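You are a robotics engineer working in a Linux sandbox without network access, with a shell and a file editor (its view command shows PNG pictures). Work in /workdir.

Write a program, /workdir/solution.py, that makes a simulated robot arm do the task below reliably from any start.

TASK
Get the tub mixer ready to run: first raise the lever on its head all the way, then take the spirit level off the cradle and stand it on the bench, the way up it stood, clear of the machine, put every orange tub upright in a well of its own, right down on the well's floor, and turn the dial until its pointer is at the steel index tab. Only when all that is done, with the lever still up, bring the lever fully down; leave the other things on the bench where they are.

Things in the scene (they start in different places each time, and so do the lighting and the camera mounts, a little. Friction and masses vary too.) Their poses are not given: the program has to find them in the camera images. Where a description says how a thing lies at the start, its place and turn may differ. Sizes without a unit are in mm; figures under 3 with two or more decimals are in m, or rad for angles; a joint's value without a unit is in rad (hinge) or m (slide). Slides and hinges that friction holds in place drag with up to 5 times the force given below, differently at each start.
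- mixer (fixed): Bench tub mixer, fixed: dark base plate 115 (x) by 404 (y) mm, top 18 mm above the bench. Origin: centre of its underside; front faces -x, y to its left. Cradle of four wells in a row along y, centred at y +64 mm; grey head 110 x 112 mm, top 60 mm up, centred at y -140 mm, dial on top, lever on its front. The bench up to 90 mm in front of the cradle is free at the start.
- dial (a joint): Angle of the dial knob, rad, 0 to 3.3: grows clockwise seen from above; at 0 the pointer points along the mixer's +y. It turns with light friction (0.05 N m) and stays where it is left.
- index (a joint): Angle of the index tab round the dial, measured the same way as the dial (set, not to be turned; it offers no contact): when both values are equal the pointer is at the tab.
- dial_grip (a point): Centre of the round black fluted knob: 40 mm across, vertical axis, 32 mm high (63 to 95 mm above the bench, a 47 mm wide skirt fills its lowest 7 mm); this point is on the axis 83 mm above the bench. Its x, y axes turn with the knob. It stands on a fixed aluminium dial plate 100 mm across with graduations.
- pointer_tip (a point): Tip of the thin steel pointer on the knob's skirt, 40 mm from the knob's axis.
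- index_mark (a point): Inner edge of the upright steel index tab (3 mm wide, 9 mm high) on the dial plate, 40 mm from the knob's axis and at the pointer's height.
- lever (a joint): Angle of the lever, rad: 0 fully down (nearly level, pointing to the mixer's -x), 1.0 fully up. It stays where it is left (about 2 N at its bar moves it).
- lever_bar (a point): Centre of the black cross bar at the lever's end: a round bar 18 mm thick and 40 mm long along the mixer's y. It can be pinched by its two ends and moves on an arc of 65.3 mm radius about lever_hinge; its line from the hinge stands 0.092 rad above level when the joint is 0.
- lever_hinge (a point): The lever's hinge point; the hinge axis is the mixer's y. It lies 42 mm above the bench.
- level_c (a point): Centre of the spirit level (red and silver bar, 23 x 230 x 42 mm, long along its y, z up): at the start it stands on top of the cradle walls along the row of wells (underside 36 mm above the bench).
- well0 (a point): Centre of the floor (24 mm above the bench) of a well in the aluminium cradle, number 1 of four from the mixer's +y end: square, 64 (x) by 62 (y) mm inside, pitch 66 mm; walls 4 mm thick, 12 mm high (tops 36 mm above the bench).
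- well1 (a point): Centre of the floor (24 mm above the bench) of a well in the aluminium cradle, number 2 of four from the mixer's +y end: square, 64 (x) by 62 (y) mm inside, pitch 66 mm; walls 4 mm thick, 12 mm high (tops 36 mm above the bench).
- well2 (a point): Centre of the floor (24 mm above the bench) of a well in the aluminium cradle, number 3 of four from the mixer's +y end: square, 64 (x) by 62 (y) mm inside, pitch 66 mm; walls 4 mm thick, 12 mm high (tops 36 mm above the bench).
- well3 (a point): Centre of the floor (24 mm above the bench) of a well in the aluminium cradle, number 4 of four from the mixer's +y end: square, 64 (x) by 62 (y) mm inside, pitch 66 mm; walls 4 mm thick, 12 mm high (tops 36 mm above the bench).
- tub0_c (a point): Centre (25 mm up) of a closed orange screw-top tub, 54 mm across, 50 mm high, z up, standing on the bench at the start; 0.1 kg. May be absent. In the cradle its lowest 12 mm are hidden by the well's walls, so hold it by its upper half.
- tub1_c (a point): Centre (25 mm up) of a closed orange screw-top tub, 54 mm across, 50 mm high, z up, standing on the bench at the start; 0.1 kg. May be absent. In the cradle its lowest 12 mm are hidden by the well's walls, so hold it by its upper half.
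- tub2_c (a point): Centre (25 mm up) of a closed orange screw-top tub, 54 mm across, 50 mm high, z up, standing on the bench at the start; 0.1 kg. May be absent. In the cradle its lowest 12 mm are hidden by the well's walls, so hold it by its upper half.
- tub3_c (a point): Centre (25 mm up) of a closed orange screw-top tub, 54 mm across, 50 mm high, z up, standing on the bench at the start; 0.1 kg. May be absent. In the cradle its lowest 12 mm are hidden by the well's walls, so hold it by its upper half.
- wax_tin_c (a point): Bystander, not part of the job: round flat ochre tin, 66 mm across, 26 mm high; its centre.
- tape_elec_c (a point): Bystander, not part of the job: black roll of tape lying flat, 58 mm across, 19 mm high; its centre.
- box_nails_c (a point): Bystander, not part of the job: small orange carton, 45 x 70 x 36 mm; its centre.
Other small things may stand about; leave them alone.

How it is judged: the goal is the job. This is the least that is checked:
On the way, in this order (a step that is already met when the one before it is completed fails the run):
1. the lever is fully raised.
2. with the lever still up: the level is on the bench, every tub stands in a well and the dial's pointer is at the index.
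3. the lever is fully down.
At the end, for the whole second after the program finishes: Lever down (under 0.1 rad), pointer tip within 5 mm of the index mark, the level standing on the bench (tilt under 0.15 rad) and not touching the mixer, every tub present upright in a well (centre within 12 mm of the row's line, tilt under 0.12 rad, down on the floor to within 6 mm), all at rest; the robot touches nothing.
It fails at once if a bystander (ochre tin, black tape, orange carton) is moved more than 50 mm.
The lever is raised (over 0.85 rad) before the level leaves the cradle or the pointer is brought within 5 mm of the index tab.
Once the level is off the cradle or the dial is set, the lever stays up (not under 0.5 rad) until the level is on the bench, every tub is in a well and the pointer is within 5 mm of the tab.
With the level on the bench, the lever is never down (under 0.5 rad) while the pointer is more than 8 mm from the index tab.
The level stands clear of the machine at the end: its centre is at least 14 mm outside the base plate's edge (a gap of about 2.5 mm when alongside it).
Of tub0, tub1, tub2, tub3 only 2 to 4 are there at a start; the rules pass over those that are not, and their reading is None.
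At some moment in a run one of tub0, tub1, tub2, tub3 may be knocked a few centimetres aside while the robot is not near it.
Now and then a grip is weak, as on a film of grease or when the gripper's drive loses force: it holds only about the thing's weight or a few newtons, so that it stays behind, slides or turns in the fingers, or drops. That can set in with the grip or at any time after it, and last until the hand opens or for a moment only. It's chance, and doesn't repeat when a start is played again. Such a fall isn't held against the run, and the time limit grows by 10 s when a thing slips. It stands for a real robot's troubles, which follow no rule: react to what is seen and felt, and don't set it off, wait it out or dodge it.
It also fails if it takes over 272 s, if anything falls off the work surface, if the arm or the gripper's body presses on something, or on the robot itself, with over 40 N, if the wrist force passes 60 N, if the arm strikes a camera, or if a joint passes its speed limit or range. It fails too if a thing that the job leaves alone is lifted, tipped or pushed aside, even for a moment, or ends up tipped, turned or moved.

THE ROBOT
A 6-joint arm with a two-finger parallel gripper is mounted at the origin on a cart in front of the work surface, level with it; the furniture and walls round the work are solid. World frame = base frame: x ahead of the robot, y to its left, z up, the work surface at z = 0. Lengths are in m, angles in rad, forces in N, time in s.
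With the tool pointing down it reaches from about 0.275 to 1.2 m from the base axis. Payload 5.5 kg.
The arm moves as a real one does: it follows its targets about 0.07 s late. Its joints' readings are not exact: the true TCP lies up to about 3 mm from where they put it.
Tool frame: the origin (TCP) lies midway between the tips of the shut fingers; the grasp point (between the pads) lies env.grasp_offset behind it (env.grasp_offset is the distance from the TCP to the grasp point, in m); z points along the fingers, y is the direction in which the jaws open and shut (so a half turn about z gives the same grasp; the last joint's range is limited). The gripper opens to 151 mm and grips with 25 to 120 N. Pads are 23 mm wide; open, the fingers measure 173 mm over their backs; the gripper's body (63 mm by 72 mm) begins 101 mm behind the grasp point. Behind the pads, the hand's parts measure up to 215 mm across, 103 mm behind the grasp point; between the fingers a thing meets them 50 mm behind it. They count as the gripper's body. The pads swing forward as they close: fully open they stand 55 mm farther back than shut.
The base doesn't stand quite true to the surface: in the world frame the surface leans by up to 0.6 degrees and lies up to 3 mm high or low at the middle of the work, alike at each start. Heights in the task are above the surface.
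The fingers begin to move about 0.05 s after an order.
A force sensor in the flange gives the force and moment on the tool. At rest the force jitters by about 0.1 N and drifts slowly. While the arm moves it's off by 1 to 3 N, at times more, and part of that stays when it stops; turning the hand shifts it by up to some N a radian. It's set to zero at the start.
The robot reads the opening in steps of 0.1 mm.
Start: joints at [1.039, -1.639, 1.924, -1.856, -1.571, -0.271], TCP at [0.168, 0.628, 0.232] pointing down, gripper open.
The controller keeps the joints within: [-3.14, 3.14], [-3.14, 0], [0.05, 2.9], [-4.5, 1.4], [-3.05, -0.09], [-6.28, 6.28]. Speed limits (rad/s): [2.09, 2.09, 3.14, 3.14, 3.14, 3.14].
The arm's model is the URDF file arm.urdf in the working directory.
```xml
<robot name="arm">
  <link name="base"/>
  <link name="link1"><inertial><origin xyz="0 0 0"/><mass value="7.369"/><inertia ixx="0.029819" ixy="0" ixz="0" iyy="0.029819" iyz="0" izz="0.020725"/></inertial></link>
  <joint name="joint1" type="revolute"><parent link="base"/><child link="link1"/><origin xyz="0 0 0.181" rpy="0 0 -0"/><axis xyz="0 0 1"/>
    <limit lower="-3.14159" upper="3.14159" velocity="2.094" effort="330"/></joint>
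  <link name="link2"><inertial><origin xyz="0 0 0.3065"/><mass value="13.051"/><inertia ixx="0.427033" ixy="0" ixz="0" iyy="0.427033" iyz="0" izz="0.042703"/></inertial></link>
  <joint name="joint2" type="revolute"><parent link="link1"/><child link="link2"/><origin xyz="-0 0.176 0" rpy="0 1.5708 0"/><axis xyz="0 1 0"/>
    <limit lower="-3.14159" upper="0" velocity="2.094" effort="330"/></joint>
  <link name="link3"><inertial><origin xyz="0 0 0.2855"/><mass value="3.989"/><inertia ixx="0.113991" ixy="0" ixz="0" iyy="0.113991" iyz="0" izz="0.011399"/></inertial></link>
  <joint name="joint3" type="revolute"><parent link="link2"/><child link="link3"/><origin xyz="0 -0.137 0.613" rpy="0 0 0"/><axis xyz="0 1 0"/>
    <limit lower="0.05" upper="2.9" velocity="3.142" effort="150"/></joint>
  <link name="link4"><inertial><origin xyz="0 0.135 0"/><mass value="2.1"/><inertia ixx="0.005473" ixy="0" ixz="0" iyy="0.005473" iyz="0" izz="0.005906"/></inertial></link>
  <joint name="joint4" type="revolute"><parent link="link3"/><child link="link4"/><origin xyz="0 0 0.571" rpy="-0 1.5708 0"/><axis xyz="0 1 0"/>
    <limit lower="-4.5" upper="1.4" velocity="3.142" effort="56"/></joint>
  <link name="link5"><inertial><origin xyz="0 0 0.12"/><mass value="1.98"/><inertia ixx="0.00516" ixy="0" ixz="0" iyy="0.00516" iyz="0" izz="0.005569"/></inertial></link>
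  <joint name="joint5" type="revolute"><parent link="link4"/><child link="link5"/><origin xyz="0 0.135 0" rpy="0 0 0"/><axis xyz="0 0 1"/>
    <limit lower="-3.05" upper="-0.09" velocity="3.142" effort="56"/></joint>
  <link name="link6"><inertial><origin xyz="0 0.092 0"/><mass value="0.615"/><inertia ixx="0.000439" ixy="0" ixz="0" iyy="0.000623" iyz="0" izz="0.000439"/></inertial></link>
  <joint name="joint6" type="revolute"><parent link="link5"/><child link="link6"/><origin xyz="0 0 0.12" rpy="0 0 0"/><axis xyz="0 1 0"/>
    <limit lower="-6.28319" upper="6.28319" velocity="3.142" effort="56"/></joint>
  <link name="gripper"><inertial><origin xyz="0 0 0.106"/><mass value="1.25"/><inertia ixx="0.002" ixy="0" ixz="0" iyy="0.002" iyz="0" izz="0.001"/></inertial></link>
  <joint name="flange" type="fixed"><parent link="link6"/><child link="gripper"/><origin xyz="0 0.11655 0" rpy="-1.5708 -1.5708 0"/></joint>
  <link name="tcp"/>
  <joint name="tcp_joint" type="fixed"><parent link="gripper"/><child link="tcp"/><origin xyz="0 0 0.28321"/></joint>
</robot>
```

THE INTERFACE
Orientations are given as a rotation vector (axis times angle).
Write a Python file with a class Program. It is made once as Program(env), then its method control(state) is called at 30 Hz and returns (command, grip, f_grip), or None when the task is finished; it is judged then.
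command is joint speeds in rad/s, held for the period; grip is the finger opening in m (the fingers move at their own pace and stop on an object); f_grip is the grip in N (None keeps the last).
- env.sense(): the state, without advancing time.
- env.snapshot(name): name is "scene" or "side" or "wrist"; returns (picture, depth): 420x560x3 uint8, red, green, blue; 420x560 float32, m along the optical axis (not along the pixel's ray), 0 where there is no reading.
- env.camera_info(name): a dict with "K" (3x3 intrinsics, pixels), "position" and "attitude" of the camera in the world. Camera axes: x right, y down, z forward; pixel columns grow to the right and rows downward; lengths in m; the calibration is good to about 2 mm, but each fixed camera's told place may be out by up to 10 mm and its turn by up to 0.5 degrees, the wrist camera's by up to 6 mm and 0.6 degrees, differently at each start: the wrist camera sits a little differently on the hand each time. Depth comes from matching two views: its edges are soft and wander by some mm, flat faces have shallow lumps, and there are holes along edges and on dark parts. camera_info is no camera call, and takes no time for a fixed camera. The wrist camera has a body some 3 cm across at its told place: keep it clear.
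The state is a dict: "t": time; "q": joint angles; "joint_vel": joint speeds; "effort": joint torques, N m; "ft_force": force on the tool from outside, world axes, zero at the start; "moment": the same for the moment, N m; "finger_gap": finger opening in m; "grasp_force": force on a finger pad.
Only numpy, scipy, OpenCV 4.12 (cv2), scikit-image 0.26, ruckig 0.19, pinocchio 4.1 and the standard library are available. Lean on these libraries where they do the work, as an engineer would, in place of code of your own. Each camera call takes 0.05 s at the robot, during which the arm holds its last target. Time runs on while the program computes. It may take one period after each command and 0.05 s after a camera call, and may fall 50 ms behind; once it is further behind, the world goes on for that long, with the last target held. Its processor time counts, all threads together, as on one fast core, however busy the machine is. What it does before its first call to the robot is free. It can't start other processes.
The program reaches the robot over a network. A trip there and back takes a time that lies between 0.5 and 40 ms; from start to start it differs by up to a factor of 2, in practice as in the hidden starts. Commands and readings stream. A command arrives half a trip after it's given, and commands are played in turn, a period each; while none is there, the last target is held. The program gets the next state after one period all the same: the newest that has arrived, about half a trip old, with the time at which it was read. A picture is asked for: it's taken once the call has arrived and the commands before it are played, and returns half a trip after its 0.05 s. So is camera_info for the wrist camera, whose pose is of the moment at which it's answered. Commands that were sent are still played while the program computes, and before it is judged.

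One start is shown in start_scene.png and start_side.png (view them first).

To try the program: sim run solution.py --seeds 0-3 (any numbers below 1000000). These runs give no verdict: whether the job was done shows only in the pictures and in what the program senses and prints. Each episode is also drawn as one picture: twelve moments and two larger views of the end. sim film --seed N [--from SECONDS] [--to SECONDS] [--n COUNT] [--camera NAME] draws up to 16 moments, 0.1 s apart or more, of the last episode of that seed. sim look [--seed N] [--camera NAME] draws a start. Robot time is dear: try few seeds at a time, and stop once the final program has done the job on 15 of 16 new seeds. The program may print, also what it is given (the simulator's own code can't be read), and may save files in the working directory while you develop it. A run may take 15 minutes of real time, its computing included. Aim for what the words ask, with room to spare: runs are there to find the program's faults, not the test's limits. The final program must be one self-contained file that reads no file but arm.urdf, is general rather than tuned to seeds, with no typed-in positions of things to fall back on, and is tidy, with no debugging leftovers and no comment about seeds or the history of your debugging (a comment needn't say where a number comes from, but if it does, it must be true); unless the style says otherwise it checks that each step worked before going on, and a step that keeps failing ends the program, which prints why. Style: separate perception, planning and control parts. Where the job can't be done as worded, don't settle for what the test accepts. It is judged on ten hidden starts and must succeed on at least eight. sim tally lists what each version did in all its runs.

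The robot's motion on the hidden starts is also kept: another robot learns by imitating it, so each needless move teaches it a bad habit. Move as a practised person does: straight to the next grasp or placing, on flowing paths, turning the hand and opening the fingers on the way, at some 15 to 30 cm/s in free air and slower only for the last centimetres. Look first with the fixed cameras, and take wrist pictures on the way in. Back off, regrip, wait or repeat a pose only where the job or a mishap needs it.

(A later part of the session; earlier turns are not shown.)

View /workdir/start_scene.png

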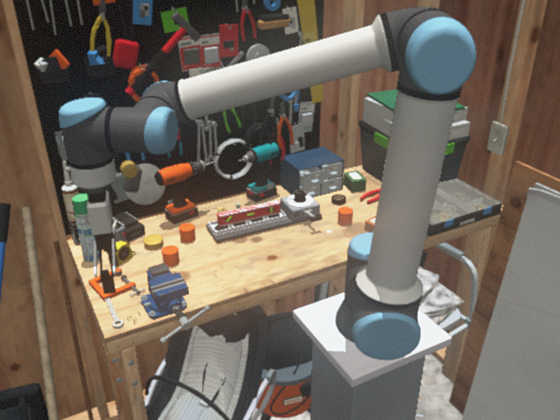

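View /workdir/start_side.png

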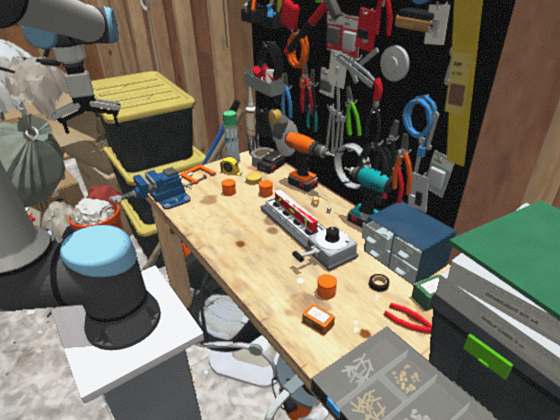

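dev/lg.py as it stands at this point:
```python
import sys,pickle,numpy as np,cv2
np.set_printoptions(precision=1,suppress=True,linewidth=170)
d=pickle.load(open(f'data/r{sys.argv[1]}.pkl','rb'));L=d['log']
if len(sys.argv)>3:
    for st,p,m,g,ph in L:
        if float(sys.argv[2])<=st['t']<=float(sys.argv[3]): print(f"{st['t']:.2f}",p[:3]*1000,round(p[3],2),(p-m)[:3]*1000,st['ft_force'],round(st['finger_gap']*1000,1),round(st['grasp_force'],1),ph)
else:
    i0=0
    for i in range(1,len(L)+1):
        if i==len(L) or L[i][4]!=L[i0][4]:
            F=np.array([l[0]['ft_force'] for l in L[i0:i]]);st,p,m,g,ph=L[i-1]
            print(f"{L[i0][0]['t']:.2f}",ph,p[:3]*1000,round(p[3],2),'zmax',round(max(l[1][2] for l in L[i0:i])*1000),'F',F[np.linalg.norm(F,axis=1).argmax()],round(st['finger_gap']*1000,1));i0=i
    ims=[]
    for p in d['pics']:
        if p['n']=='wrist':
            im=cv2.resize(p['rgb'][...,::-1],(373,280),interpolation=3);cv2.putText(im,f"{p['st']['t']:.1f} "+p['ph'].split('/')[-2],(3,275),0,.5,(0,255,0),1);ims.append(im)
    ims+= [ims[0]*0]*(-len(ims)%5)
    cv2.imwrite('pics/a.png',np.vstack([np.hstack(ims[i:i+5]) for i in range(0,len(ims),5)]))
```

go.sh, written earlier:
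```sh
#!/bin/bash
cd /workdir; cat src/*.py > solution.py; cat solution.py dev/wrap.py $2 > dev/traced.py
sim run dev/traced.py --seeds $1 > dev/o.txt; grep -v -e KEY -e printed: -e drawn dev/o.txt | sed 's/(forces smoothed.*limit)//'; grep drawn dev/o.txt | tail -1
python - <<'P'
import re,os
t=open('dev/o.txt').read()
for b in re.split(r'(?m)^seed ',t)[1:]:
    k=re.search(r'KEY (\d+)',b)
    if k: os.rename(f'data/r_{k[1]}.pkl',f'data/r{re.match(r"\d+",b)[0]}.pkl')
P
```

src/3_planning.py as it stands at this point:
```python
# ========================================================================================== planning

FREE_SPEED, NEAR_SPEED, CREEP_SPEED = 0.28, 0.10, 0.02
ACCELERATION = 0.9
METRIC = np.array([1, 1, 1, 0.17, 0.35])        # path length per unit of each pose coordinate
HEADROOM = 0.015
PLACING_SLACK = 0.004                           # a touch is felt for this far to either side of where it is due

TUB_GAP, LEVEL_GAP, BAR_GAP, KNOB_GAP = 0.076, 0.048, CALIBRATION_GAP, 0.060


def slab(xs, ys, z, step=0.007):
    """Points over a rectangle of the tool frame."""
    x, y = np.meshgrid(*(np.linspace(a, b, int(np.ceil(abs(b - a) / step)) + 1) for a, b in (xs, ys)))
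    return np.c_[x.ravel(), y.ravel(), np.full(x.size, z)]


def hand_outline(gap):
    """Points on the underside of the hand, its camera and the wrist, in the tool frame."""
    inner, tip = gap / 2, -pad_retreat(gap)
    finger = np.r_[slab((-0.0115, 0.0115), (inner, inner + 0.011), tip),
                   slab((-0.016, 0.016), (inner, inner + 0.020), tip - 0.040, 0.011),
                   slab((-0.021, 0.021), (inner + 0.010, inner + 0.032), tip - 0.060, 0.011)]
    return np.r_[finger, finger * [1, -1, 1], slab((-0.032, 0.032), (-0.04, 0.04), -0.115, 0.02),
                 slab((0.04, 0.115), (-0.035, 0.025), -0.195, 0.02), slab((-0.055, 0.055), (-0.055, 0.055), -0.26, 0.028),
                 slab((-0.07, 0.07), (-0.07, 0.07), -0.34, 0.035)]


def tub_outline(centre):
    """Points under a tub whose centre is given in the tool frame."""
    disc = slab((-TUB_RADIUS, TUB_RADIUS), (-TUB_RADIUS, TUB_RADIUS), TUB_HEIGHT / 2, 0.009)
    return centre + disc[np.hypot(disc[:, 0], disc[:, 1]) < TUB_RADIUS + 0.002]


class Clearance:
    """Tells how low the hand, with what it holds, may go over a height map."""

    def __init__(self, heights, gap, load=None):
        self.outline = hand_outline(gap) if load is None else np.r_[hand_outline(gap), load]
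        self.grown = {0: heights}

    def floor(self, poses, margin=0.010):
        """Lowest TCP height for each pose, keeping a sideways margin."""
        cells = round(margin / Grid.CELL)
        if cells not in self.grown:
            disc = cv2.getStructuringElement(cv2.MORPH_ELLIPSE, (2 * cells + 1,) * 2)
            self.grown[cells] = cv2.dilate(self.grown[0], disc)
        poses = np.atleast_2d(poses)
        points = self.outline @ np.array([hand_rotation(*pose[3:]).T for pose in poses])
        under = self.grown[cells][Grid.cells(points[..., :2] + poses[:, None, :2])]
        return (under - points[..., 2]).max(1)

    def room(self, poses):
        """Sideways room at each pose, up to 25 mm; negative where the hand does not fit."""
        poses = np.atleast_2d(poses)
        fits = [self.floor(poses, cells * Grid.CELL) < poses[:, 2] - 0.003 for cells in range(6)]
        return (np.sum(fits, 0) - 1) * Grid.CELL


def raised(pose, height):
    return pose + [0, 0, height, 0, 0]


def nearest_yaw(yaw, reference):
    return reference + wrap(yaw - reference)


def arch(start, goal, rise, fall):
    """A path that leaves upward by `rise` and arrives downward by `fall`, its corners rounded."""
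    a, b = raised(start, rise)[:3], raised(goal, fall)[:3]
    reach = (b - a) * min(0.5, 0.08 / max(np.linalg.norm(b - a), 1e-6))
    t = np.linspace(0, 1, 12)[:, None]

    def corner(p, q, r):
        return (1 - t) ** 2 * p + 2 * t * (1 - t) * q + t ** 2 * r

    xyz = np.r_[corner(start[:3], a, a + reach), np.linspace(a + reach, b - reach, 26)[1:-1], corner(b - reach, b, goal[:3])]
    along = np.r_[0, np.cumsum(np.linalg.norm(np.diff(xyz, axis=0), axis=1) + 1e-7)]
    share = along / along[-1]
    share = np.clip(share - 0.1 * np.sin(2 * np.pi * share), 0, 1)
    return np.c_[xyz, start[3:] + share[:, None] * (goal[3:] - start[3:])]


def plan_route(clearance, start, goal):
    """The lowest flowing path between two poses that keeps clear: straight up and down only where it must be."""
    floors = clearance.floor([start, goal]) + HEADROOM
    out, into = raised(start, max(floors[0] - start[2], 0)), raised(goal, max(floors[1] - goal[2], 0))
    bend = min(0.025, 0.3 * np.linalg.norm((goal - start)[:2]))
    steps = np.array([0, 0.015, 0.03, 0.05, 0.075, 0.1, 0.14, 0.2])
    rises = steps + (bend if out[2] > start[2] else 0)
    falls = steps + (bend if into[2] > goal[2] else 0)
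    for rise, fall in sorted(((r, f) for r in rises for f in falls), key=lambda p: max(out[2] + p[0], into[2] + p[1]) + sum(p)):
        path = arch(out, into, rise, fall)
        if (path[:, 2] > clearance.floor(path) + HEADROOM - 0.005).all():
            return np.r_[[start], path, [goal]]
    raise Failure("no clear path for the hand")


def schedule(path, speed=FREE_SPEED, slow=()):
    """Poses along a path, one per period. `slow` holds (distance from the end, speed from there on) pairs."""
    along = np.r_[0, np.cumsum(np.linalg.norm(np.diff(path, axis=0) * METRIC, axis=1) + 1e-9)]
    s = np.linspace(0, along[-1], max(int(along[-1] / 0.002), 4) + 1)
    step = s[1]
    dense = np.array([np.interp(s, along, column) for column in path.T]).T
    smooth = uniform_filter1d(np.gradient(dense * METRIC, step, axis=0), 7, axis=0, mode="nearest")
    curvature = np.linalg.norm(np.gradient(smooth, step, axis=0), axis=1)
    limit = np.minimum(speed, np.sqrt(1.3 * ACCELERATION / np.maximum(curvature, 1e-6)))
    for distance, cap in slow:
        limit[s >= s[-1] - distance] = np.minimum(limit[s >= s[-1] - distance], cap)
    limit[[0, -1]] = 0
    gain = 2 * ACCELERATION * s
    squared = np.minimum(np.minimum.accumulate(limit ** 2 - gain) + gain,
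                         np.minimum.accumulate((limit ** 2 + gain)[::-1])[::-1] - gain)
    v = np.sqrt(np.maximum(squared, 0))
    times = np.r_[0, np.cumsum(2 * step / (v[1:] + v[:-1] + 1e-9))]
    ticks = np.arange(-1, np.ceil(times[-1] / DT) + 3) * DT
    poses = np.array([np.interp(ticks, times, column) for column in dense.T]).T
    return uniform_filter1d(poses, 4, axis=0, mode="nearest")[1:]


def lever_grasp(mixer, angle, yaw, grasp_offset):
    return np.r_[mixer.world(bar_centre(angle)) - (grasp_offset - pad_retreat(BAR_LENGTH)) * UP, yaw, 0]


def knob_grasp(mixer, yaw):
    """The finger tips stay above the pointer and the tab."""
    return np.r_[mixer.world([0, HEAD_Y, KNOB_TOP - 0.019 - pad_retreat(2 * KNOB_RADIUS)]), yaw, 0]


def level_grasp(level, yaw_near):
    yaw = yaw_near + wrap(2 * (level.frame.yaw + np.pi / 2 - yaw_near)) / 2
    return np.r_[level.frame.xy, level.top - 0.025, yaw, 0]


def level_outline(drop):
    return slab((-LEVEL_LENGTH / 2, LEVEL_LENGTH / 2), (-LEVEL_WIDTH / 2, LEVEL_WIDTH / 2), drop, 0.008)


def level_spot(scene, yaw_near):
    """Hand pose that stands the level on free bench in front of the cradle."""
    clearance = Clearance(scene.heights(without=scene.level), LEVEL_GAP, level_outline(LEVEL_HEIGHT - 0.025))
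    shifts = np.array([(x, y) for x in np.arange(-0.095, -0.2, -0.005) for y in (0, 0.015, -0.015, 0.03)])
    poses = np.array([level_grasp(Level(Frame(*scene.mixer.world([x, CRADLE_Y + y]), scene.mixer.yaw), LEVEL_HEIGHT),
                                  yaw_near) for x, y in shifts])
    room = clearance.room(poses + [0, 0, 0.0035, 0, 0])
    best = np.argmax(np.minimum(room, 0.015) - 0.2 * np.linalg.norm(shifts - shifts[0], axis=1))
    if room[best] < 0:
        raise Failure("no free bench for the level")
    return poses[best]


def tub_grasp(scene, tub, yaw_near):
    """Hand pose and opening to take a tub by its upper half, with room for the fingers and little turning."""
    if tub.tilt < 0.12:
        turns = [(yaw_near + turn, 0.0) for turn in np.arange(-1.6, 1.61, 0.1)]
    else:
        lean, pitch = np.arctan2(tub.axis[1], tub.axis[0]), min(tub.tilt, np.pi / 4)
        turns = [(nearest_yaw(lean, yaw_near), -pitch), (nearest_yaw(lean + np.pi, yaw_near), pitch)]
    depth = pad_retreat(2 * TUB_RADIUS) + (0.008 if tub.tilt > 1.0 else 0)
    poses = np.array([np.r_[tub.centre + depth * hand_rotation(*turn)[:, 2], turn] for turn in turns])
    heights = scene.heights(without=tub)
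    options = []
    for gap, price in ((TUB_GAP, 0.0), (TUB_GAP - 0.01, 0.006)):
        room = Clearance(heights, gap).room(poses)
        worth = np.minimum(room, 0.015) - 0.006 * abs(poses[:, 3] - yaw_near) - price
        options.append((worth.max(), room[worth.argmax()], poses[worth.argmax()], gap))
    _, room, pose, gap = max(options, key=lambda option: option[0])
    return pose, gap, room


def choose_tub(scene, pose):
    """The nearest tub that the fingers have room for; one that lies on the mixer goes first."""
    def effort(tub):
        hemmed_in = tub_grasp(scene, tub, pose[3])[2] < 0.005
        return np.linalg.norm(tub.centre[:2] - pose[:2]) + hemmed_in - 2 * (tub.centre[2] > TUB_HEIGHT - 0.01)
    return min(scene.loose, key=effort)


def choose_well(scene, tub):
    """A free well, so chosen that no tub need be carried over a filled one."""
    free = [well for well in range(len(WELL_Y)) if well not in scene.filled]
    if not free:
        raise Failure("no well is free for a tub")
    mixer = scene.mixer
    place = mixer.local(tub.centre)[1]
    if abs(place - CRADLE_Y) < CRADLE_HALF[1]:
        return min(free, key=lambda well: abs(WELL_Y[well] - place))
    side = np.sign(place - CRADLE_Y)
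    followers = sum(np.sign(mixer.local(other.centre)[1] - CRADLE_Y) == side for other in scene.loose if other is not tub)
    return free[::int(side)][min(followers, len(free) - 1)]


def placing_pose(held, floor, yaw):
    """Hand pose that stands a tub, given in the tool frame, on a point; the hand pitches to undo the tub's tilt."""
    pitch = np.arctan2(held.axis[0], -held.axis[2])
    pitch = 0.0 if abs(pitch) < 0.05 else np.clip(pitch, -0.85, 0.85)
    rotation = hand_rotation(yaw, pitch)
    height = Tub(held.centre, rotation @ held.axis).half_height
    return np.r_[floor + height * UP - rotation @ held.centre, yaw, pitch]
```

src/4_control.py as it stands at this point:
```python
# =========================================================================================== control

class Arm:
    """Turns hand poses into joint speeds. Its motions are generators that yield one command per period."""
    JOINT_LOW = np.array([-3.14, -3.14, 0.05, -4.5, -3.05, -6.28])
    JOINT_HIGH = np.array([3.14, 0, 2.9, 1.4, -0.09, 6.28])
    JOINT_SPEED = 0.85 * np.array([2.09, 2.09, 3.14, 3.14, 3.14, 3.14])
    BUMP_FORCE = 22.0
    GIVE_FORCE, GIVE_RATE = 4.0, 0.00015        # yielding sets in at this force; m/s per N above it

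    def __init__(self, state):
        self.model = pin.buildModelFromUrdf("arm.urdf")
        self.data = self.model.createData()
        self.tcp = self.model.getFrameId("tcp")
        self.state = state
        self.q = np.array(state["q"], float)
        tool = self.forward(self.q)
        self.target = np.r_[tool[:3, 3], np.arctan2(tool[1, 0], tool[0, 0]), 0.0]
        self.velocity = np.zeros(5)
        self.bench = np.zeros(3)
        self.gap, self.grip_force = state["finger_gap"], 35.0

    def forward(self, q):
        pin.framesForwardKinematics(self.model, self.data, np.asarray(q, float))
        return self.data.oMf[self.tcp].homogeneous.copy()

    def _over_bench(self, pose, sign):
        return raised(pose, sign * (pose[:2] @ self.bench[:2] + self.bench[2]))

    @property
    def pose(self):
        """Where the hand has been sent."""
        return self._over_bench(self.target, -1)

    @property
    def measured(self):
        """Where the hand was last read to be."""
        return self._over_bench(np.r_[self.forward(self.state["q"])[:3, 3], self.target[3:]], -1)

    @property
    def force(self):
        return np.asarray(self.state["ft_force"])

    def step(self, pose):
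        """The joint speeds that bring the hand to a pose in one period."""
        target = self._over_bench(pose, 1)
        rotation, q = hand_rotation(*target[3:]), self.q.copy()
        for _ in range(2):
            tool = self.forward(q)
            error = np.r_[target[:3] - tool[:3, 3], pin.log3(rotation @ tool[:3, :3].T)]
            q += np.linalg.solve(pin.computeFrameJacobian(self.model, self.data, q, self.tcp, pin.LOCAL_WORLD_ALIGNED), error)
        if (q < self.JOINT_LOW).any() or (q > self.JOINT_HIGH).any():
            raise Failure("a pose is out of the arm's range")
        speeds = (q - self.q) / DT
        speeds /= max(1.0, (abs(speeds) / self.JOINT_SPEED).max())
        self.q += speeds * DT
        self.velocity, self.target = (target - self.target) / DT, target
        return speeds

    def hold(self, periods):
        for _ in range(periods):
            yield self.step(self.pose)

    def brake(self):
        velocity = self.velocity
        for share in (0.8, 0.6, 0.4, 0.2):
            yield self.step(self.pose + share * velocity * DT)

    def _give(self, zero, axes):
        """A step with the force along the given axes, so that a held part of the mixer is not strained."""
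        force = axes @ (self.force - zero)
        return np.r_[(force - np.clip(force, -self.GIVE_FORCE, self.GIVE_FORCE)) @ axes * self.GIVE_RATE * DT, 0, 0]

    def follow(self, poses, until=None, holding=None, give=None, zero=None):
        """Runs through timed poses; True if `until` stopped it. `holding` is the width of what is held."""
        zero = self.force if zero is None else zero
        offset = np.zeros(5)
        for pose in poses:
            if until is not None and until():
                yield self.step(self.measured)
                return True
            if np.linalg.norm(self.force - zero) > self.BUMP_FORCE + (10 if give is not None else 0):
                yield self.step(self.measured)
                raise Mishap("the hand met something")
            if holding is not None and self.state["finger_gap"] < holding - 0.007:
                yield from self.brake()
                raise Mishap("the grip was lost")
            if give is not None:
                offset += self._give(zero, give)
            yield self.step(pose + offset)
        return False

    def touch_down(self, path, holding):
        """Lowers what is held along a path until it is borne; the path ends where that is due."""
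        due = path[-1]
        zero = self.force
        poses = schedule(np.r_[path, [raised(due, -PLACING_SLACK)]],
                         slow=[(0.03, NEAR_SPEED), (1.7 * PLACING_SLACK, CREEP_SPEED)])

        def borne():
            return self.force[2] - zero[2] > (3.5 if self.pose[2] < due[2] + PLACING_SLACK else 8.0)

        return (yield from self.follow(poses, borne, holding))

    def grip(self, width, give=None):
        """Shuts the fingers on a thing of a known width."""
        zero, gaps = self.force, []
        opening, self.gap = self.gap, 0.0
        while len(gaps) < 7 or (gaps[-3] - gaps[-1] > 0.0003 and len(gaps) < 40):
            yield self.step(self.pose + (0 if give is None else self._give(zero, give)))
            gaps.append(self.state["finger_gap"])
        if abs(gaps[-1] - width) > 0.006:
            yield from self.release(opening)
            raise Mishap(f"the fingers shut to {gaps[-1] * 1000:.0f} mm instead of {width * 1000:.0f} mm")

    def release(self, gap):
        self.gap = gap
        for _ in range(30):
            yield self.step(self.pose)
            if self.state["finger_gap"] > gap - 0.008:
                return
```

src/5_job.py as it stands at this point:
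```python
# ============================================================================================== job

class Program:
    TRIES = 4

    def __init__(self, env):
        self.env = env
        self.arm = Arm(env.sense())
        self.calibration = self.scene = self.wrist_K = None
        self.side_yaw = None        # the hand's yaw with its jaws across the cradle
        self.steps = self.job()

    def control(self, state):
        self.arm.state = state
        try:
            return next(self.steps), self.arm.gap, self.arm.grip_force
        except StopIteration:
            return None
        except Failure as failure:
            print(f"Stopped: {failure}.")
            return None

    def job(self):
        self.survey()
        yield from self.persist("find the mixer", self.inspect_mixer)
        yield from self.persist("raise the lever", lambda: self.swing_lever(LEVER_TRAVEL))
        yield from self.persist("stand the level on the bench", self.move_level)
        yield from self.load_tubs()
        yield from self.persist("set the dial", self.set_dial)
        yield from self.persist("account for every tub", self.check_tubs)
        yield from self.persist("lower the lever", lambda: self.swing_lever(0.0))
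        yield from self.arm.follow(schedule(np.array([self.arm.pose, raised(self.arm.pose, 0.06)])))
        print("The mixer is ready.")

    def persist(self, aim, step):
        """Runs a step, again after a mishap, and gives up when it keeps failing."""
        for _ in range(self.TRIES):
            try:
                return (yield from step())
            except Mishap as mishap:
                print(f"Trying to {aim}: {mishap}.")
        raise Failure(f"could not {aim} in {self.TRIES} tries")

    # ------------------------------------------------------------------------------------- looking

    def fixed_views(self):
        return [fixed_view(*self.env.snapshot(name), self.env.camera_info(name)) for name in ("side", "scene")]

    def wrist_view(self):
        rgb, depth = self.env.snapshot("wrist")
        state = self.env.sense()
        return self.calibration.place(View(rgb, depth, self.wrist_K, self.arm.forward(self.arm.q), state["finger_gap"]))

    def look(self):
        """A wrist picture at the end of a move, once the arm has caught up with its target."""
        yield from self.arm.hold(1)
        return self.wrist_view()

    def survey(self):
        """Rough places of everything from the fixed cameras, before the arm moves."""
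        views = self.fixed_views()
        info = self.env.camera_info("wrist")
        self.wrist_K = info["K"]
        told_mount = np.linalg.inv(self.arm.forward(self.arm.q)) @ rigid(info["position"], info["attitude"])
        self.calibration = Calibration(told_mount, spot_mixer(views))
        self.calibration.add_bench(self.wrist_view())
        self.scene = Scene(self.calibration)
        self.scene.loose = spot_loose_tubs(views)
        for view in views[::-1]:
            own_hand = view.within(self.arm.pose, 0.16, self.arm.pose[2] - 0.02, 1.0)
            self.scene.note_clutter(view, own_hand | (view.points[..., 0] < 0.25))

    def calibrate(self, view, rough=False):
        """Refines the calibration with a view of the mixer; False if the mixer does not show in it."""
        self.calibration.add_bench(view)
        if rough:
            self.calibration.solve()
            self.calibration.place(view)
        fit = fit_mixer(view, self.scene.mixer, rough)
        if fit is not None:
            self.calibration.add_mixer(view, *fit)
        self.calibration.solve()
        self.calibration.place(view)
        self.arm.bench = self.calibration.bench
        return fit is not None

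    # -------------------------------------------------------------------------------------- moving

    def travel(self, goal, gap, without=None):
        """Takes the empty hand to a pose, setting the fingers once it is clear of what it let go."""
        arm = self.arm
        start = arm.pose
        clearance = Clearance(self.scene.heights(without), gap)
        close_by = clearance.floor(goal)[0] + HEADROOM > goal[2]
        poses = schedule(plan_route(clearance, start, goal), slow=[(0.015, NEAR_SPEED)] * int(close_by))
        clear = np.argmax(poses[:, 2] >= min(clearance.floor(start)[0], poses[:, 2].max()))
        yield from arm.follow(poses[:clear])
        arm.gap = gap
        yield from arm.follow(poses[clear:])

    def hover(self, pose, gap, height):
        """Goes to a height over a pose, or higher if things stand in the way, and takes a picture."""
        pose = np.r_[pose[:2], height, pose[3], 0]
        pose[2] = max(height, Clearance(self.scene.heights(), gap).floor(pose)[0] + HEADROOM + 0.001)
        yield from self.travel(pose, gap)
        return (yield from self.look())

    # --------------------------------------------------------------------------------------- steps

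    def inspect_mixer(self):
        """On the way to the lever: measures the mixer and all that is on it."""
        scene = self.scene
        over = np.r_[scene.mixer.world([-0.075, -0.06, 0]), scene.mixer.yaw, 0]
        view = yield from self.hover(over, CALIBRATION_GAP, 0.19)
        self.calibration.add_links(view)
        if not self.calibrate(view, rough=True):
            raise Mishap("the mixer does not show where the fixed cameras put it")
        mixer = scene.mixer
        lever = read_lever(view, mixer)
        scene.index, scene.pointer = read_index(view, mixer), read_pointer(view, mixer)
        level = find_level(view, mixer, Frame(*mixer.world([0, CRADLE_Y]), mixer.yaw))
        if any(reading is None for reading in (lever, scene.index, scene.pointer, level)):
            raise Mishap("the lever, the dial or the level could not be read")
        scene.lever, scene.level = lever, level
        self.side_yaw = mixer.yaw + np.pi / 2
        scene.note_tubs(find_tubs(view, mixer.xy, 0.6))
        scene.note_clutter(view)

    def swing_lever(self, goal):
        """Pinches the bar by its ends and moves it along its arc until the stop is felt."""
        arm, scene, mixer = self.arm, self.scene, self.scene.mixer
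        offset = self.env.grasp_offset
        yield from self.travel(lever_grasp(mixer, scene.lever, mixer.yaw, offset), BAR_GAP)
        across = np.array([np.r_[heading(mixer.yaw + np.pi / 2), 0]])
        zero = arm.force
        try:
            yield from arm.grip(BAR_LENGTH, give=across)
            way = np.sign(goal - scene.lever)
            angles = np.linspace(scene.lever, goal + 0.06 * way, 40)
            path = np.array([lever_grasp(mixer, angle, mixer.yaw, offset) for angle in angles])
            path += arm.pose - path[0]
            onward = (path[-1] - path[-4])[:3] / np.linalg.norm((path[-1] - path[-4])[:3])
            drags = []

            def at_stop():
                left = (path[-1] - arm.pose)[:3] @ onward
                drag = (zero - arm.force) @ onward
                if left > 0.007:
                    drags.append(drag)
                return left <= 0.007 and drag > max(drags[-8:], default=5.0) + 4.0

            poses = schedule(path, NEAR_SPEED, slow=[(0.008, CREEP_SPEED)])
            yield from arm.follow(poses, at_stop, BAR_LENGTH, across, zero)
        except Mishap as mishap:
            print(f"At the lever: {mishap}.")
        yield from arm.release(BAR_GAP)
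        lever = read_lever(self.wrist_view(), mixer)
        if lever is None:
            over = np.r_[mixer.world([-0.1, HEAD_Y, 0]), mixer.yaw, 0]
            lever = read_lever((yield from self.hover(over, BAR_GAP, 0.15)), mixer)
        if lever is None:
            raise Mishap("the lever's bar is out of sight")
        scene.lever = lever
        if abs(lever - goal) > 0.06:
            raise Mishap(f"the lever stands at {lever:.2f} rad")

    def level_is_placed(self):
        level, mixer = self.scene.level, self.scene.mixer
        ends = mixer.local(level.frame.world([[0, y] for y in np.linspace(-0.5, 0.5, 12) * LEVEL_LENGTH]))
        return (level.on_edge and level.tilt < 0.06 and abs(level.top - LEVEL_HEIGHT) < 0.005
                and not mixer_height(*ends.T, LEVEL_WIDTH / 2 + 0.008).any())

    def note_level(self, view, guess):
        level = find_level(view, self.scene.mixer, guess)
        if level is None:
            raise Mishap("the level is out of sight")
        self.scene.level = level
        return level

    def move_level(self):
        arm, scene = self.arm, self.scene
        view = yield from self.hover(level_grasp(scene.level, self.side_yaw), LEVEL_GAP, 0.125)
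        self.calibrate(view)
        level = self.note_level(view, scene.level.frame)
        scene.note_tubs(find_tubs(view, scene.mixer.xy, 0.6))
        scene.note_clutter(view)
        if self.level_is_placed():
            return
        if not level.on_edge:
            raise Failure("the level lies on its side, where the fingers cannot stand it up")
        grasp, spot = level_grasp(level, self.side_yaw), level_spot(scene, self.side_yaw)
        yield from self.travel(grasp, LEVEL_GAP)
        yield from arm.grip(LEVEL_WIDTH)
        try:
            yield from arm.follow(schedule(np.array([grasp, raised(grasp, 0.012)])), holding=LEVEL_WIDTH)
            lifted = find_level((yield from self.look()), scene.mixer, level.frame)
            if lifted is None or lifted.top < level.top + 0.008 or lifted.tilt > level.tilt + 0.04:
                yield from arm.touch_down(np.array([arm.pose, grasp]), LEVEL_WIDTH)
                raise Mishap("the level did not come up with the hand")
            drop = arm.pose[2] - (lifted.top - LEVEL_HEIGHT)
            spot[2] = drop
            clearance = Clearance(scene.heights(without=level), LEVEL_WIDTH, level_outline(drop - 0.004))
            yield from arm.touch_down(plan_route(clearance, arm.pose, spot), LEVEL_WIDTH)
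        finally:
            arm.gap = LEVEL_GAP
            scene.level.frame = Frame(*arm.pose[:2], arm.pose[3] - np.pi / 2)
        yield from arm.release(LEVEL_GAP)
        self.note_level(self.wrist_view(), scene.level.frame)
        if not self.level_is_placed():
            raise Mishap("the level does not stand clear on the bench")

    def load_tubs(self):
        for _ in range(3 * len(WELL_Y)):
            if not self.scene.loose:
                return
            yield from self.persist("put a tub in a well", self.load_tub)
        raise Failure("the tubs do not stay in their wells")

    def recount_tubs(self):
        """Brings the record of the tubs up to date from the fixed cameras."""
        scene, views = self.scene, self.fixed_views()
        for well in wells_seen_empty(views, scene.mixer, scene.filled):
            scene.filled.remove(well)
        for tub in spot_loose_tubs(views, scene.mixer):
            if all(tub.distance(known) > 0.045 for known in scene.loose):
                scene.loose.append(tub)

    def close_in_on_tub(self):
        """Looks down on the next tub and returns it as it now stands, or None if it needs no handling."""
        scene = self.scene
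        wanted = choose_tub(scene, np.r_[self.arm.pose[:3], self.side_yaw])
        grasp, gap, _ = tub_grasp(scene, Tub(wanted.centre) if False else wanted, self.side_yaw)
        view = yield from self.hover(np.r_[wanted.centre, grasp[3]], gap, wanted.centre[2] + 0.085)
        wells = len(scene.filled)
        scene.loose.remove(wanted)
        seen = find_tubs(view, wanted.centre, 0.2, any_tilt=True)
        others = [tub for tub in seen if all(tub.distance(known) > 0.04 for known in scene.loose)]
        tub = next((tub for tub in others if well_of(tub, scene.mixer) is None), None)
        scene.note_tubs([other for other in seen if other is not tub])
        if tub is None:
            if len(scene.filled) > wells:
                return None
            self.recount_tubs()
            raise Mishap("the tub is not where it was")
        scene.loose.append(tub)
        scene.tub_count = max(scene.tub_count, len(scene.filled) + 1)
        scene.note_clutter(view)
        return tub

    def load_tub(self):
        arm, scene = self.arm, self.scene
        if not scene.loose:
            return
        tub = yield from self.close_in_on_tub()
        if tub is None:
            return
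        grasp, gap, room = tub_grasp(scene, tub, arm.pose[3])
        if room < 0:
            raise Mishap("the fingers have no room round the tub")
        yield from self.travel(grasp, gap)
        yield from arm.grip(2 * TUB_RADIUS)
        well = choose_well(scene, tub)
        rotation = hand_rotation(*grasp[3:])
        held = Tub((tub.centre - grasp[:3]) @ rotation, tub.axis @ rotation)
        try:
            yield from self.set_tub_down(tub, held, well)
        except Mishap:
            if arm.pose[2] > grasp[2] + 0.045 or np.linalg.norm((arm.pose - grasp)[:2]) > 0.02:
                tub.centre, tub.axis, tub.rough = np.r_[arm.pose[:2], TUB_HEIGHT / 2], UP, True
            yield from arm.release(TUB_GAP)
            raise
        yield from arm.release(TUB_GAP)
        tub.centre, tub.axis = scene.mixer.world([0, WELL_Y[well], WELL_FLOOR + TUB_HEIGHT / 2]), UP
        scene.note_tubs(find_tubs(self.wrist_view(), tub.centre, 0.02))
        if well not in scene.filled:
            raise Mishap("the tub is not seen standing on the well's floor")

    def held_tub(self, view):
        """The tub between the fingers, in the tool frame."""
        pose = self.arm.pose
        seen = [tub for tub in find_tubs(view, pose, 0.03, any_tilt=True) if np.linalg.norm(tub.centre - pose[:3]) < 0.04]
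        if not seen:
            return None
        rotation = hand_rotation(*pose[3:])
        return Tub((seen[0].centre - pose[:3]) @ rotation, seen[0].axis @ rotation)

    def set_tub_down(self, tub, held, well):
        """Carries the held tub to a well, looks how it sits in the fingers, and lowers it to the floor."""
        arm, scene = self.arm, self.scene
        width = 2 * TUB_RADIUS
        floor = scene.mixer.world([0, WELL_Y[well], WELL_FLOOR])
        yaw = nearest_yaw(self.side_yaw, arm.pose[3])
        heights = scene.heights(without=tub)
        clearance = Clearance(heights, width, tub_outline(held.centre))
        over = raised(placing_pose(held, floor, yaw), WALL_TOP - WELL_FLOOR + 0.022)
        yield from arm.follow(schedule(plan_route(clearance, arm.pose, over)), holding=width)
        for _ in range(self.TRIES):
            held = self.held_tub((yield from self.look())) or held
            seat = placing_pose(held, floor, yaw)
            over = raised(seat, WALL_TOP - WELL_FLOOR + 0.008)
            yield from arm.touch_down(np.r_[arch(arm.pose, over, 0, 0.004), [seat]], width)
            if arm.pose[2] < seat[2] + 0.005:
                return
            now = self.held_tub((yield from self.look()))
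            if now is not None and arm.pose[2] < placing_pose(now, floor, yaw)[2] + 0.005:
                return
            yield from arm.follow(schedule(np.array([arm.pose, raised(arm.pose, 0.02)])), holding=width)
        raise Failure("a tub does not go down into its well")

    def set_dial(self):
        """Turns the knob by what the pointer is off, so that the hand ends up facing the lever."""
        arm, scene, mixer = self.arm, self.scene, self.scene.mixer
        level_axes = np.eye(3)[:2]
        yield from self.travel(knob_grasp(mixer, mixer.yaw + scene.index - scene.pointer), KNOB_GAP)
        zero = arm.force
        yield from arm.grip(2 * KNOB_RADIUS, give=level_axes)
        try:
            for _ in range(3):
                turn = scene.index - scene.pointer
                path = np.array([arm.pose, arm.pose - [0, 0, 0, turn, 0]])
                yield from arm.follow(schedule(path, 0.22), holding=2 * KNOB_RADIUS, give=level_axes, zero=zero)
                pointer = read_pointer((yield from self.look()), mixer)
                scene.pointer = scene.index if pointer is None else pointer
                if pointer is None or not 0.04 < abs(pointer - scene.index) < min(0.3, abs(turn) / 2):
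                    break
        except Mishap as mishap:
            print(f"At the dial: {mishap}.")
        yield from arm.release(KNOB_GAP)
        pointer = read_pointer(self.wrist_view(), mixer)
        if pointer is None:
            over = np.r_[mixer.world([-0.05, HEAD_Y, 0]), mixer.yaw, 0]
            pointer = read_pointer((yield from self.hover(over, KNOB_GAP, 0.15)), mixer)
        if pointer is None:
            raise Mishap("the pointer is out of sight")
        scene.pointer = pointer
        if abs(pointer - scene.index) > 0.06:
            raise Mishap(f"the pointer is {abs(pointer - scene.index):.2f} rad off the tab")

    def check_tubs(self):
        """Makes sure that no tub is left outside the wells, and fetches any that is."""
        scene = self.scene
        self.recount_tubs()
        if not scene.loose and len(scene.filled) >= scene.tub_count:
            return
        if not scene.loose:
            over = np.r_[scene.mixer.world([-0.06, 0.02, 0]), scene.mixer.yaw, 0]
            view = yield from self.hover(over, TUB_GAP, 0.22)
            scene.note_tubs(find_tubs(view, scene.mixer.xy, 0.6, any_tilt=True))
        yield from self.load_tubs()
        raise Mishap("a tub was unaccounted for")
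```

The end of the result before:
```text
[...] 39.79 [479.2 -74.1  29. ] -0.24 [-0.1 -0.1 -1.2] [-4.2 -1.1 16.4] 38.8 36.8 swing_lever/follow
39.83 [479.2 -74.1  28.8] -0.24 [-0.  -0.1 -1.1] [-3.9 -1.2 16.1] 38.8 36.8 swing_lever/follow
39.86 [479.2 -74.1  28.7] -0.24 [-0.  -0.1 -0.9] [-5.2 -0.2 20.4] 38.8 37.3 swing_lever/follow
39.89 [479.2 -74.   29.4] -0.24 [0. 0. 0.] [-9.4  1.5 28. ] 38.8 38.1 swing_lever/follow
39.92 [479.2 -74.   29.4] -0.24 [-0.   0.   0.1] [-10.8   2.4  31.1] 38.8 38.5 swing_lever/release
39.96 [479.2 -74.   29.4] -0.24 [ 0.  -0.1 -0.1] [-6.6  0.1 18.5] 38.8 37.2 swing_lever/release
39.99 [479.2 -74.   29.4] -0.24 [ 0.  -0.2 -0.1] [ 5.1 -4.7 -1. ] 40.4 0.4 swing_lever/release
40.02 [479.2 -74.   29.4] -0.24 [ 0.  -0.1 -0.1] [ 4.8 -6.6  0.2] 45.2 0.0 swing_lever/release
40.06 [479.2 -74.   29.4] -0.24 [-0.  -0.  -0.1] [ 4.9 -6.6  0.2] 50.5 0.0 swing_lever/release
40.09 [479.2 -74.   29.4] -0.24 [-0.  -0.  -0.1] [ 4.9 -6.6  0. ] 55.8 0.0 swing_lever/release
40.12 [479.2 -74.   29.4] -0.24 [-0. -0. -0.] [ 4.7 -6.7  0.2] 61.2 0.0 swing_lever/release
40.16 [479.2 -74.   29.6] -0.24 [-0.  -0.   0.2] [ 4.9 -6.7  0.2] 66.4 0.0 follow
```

```bash
cd /workdir; cat > dev/ed.py <<'E'
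def sub(f,*pairs):
    p='/workdir/src/'+f;s=open(p).read()
    for a,b in zip(pairs[::2],pairs[1::2]):
        assert s.count(a)==1,(s.count(a),a)
        s=s.replace(a,b)
    open(p,'w').write(s)
E
cd dev; python - <<'E'
from ed import sub
sub('3_planning.py',"0.28, 0.10, 0.02","0.28, 0.10, 0.012",
'''PLACING_SLACK = 0.004                           # a touch is felt for this far to either side of where it is due
''','',
'''    place = mixer.local(tub.centre)[1]
    if abs(place - CRADLE_Y) < CRADLE_HALF[1]:
''','''    across, place, _ = mixer.local(tub.centre)
    if abs(across) < BASE_HALF[0] and abs(place - CRADLE_Y) < CRADLE_HALF[1]:
''')
sub('4_control.py',"35.0","26.0",
'''            if np.linalg.norm(self.force - zero) > self.BUMP_FORCE + (10 if give is not None else 0):
                yield self.step(self.measured)
                raise Mishap("the hand met something")
''','''            if np.linalg.norm(self.force - zero) > (self.BUMP_FORCE if give is None else self.STRAIN_FORCE):
                yield self.step(self.measured)
                raise Mishap("the hand met something")
''',
'''            if give is not None:
                offset += self._give(zero, give)
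''','''            if give is None:
                zero = zero + 0.04 * (self.force - zero)        # the sensor's zero wanders as the hand turns
            else:
                offset += self._give(zero, give())
''',
"    BUMP_FORCE = 22.0\n","    BUMP_FORCE, STRAIN_FORCE = 16.0, 40.0\n",
'''        poses = schedule(np.r_[path, [raised(due, -PLACING_SLACK)]],
                         slow=[(0.03, NEAR_SPEED), (1.7 * PLACING_SLACK, CREEP_SPEED)])

        def borne():
            return self.force[2] - zero[2] > (3.5 if self.pose[2] < due[2] + PLACING_SLACK else 8.0)
''','''        poses = schedule(np.r_[path, [raised(due, -0.004)]], slow=[(0.03, NEAR_SPEED), (0.02, 0.06), (0.0065, CREEP_SPEED)])

        def borne():
            return self.force[2] - zero[2] > (3.0 if self.pose[2] < due[2] + 0.003 else 7.0)
''',
"self._give(zero, give)))","self._give(zero, give())))")
sub('5_job.py',"[-0.075, -0.06, 0]","[-0.09, -0.06, 0]",
'''        across = np.array([np.r_[heading(mixer.yaw + np.pi / 2), 0]])
        zero = arm.force
        try:
            yield from arm.grip(BAR_LENGTH, give=across)
''','''        hinge = mixer.world([HINGE_X, HEAD_Y, HINGE_Z]) - (offset - pad_retreat(BAR_LENGTH)) * UP
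        across = np.r_[heading(mixer.yaw + np.pi / 2), 0]

        def off_arc():
            outward = arm.pose[:3] - hinge
            return np.array([across, outward / np.linalg.norm(outward)])

        zero = arm.force
        try:
            yield from arm.grip(BAR_LENGTH, give=off_arc)
''',"goal + 0.06 * way","goal + 0.1 * way",
'''                if left > 0.007:
                    drags.append(drag)
                return left <= 0.007 and drag > max(drags[-8:], default=5.0) + 4.0

            poses = schedule(path, NEAR_SPEED, slow=[(0.008, CREEP_SPEED)])
            yield from arm.follow(poses, at_stop, BAR_LENGTH, across, zero)
''','''                drags.append(drag)
                return left < 0.008 and drag > max(drags[-12:-3], default=np.inf) + 3.0

            poses = schedule(path, NEAR_SPEED, slow=[(0.008, CREEP_SPEED)])
            yield from arm.follow(poses, at_stop, BAR_LENGTH, off_arc, zero)
''',
"        level_axes = np.eye(3)[:2]\n","",
"arm.grip(2 * KNOB_RADIUS, give=level_axes)","arm.grip(2 * KNOB_RADIUS, give=all_ways)",
"give=level_axes, zero","give=all_ways, zero",
"Tub(wanted.centre) if False else wanted","wanted")
sub('4_control.py','class Arm:','def all_ways():\n    return np.eye(3)\n\n\nclass Arm:')
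E
cd ..; dev/go.sh 1-8
```

```text
seed 1: stopped at 28.60 s: the arm or the gripper's body pressed on something with over 40 N (gripper body on hung_hammer_c1) (28.6 s, 0.29 s of it while the program computed)
  peaks : {'wrist_N': 46.0, 'joint_speed': 0.38}
    Trying to stand the level on the bench: the level did not come up with the hand.
seed 2: ran (43.04 s, 0.3 s of it while the program computed)
  peaks : {'wrist_N': 25.95, 'joint_speed': 0.41}
    The mixer is ready.
    est [-0.0004, -0.0038, -0.0023, 0.0002, -0.0051, -0.005, -0.0074, -0.0024, 0.0056, 0.5904, 0.0449, -0.2041] links True filled {0, 1, 2, 3} index 2.497323728508566 2.4964546724811045 lever -0.009999999999999926
seed 3: ran (22.04 s, 0.22 s of it while the program computed)
  peaks : {'wrist_N': 24.49, 'joint_speed': 0.4}
    Trying to put a tub in a well: the hand met something.
    Trying to put a tub in a well: the hand met something.
    Trying to put a tub in a well: the hand met something.
    Trying to put a tub in a well: the hand met something.
    Stopped: could not put a tub in a well in 4 tries.
    est [-0.0005, 0.0001, 0.0028, 0.0035, 0.0023, 0.0017, -0.0083, -0.0022, 0.0059, 0.5764, -0.0471, 0.0415] links True filled {3} index 2.5485115407021883 0.7313102092942376 lever 1.0000000000000009
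seed 4: ran (37.69 s, 0.18 s of it while the program computed)
  peaks : {'wrist_N': 31.66, 'joint_speed': 0.46}
    The mixer is ready.
    est [-0.0003, 0.0025, -0.003, 0.004, -0.0002, 0.0033, -0.0071, -0.0023, 0.0041, 0.5955, 0.1055, -0.2063] links True filled {0, 1, 3} index 2.667015821223602 2.666420110021595 lever -0.01499999999999993
seed 5: ran (39.52 s, 0.14 s of it while the program computed)
  peaks : {'wrist_N': 30.11, 'joint_speed': 0.52}
    Trying to set the dial: the pointer is 0.06 rad off the tab.
    The mixer is ready.
    est [-0.0013, 0.0043, 0.0006, 0.0004, -0.0025, -0.0035, -0.0077, -0.0018, 0.0042, 0.5629, 0.1237, -0.1072] links True filled {0, 1, 3} index 2.6990884726284543 2.701357025414727 lever -0.01499999999999993
seed 6: ran (43.95 s, 0.2 s of it while the program computed)
  peaks : {'wrist_N': 33.65, 'joint_speed': 0.52}
    Trying to stand the level on the bench: the level did not come up with the hand.
    Trying to stand the level on the bench: the hand met something.
    Trying to put a tub in a well: the grip was lost.
    The mixer is ready.
    est [-0.0021, -0.0003, 0.0035, 0.0038, 0.0018, 0.0015, -0.0081, -0.003, 0.0078, 0.6512, 0.0975, -0.0613] links True filled {0, 1, 3} index 2.7997061050606216 2.7918734497782838 lever -0.019999999999999934
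seed 7: ran (45.21 s, 0.31 s of it while the program computed)
  peaks : {'wrist_N': 26.06, 'joint_speed': 0.44}
    The mixer is ready.
    est [0.0024, 0.0006, 0.0007, 0.0068, -0.0044, 0.003, -0.008, -0.0025, 0.0064, 0.6066, -0.0821, -0.1349] links True filled {0, 1, 2, 3} index 2.777798519060217 2.7784656826783145 lever -0.004999999999999921
seed 8: ran (43.33 s, 0.3 s of it while the program computed)
  peaks : {'wrist_N': 26.98, 'joint_speed': 0.41}
    The mixer is ready.
    est [0.0024, -0.0015, 0.0014, 0.0029, -0.0051, -0.0052, -0.0076, -0.0024, 0.0048, 0.5867, 0.0783, 0.1444] links True filled {0, 1, 2, 3} index 2.6110067983756533 2.5929579248705874 lever -0.004999999999999921
8 run
seed 8 drawn, picture: /workdir/pics/film_27_8.png
```

```bash
cd /workdir; sim film --seed 1 --from 24 --to 28.6 --n 12 --camera side; python dev/lg.py 3 | tail -32
```

View /workdir/pics/a.png

```text
picture: /workdir/pics/part_0_1.png
0.00 inspect_mixer/hover/travel/follow [ 492.5 -107.5  190. ] -0.0 zmax 232 F [ 0.5 -3.4 -0.4] 70.0
3.72 inspect_mixer/hover/look/hold [ 492.5 -107.5  190. ] -0.0 zmax 190 F [-0.1 -2.3 -0.7] 70.0
3.75 swing_lever/travel/follow [ 457.  -192.1   34.8] 0.04 zmax 203 F [-1.4 -3.1 -0.8] 70.0
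5.20 swing_lever/grip [ 457.  -192.    34.8] 0.04 zmax 35 F [-1.6  8.5  4.9] 39.0
5.53 swing_lever/follow [ 494.5 -189.5   86. ] 0.04 zmax 87 F [-19.    1.5   3.4] 38.9
6.90 swing_lever/release [ 494.5 -189.5   86. ] 0.04 zmax 86 F [-17.   -0.    0.2] 61.3
7.13 move_level/hover/travel/follow [570.2  15.1 125. ] 1.58 zmax 207 F [-1.  -4.   1.9] 48.0
9.45 move_level/hover/look/hold [570.2  15.1 125. ] 1.58 zmax 125 F [-0.5 -0.3 -0.4] 48.0
9.48 move_level/travel/follow [570.5  16.4  53.3] 1.58 zmax 125 F [-0.6  1.  -2.3] 48.0
10.21 move_level/grip [570.5  16.4  53.3] 1.58 zmax 53 F [ 1.9 -1.4  0.5] 21.9
10.51 move_level/follow [570.5  16.4  65.3] 1.58 zmax 65 F [-1.  -0.3 -5.2] 21.9
10.84 move_level/look/hold [570.5  16.4  65.3] 1.58 zmax 65 F [-0.4  0.2 -2.6] 21.9
10.88 move_level/touch_down/follow [463.5  12.4  16.8] 1.61 zmax 65 F [-3.2  1.7 10.8] 21.9
12.19 move_level/release [463.5  12.4  16.8] 1.61 zmax 17 F [-3.4  1.9 14.2] 38.8
12.39 load_tub/close_in_on_tub/hover/travel/follow [548.1 226.4 110. ] 1.61 zmax 110 F [-1.1 -2.9 -1.6] 76.0
13.82 load_tub/close_in_on_tub/hover/look/hold [548.1 226.4 110. ] 1.61 zmax 110 F [-0.3 -0.1  0. ] 76.0
13.85 load_tub/travel/follow [548.4 227.1  20.4] 1.61 zmax 110 F [-0.6  0.5 -1.8] 76.0
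14.80 load_tub/grip [548.4 227.1  20.4] 1.61 zmax 20 F [-0.2 -0.4  2.1] 52.4
15.10 load_tub/set_tub_down/follow [577.8 -82.1  78.6] 1.61 zmax 79 F [-0.2  1.8 -4.2] 52.4
16.80 load_tub/set_tub_down/look/hold [577.8 -82.1  78.6] 1.61 zmax 79 F [-0.5 -0.5 -2.4] 52.4
16.83 load_tub/set_tub_down/touch_down/follow [577.1 -81.4  45. ] 1.61 zmax 78 F [-0.1 -0.5 -2.8] 52.4
17.68 load_tub/release [577.1 -81.4  45. ] 1.61 zmax 45 F [-0.4  0.2  3. ] 64.1
17.85 load_tub/close_in_on_tub/hover/travel/follow [789.7 264.5 390.2] 0.17 zmax 392 F [-36.5  -7.4  -0.8] 76.0
20.74  [789.7 264.5 390.2] 0.17 zmax 390 F [-2.4 -2.8 -0.2] 76.0
```

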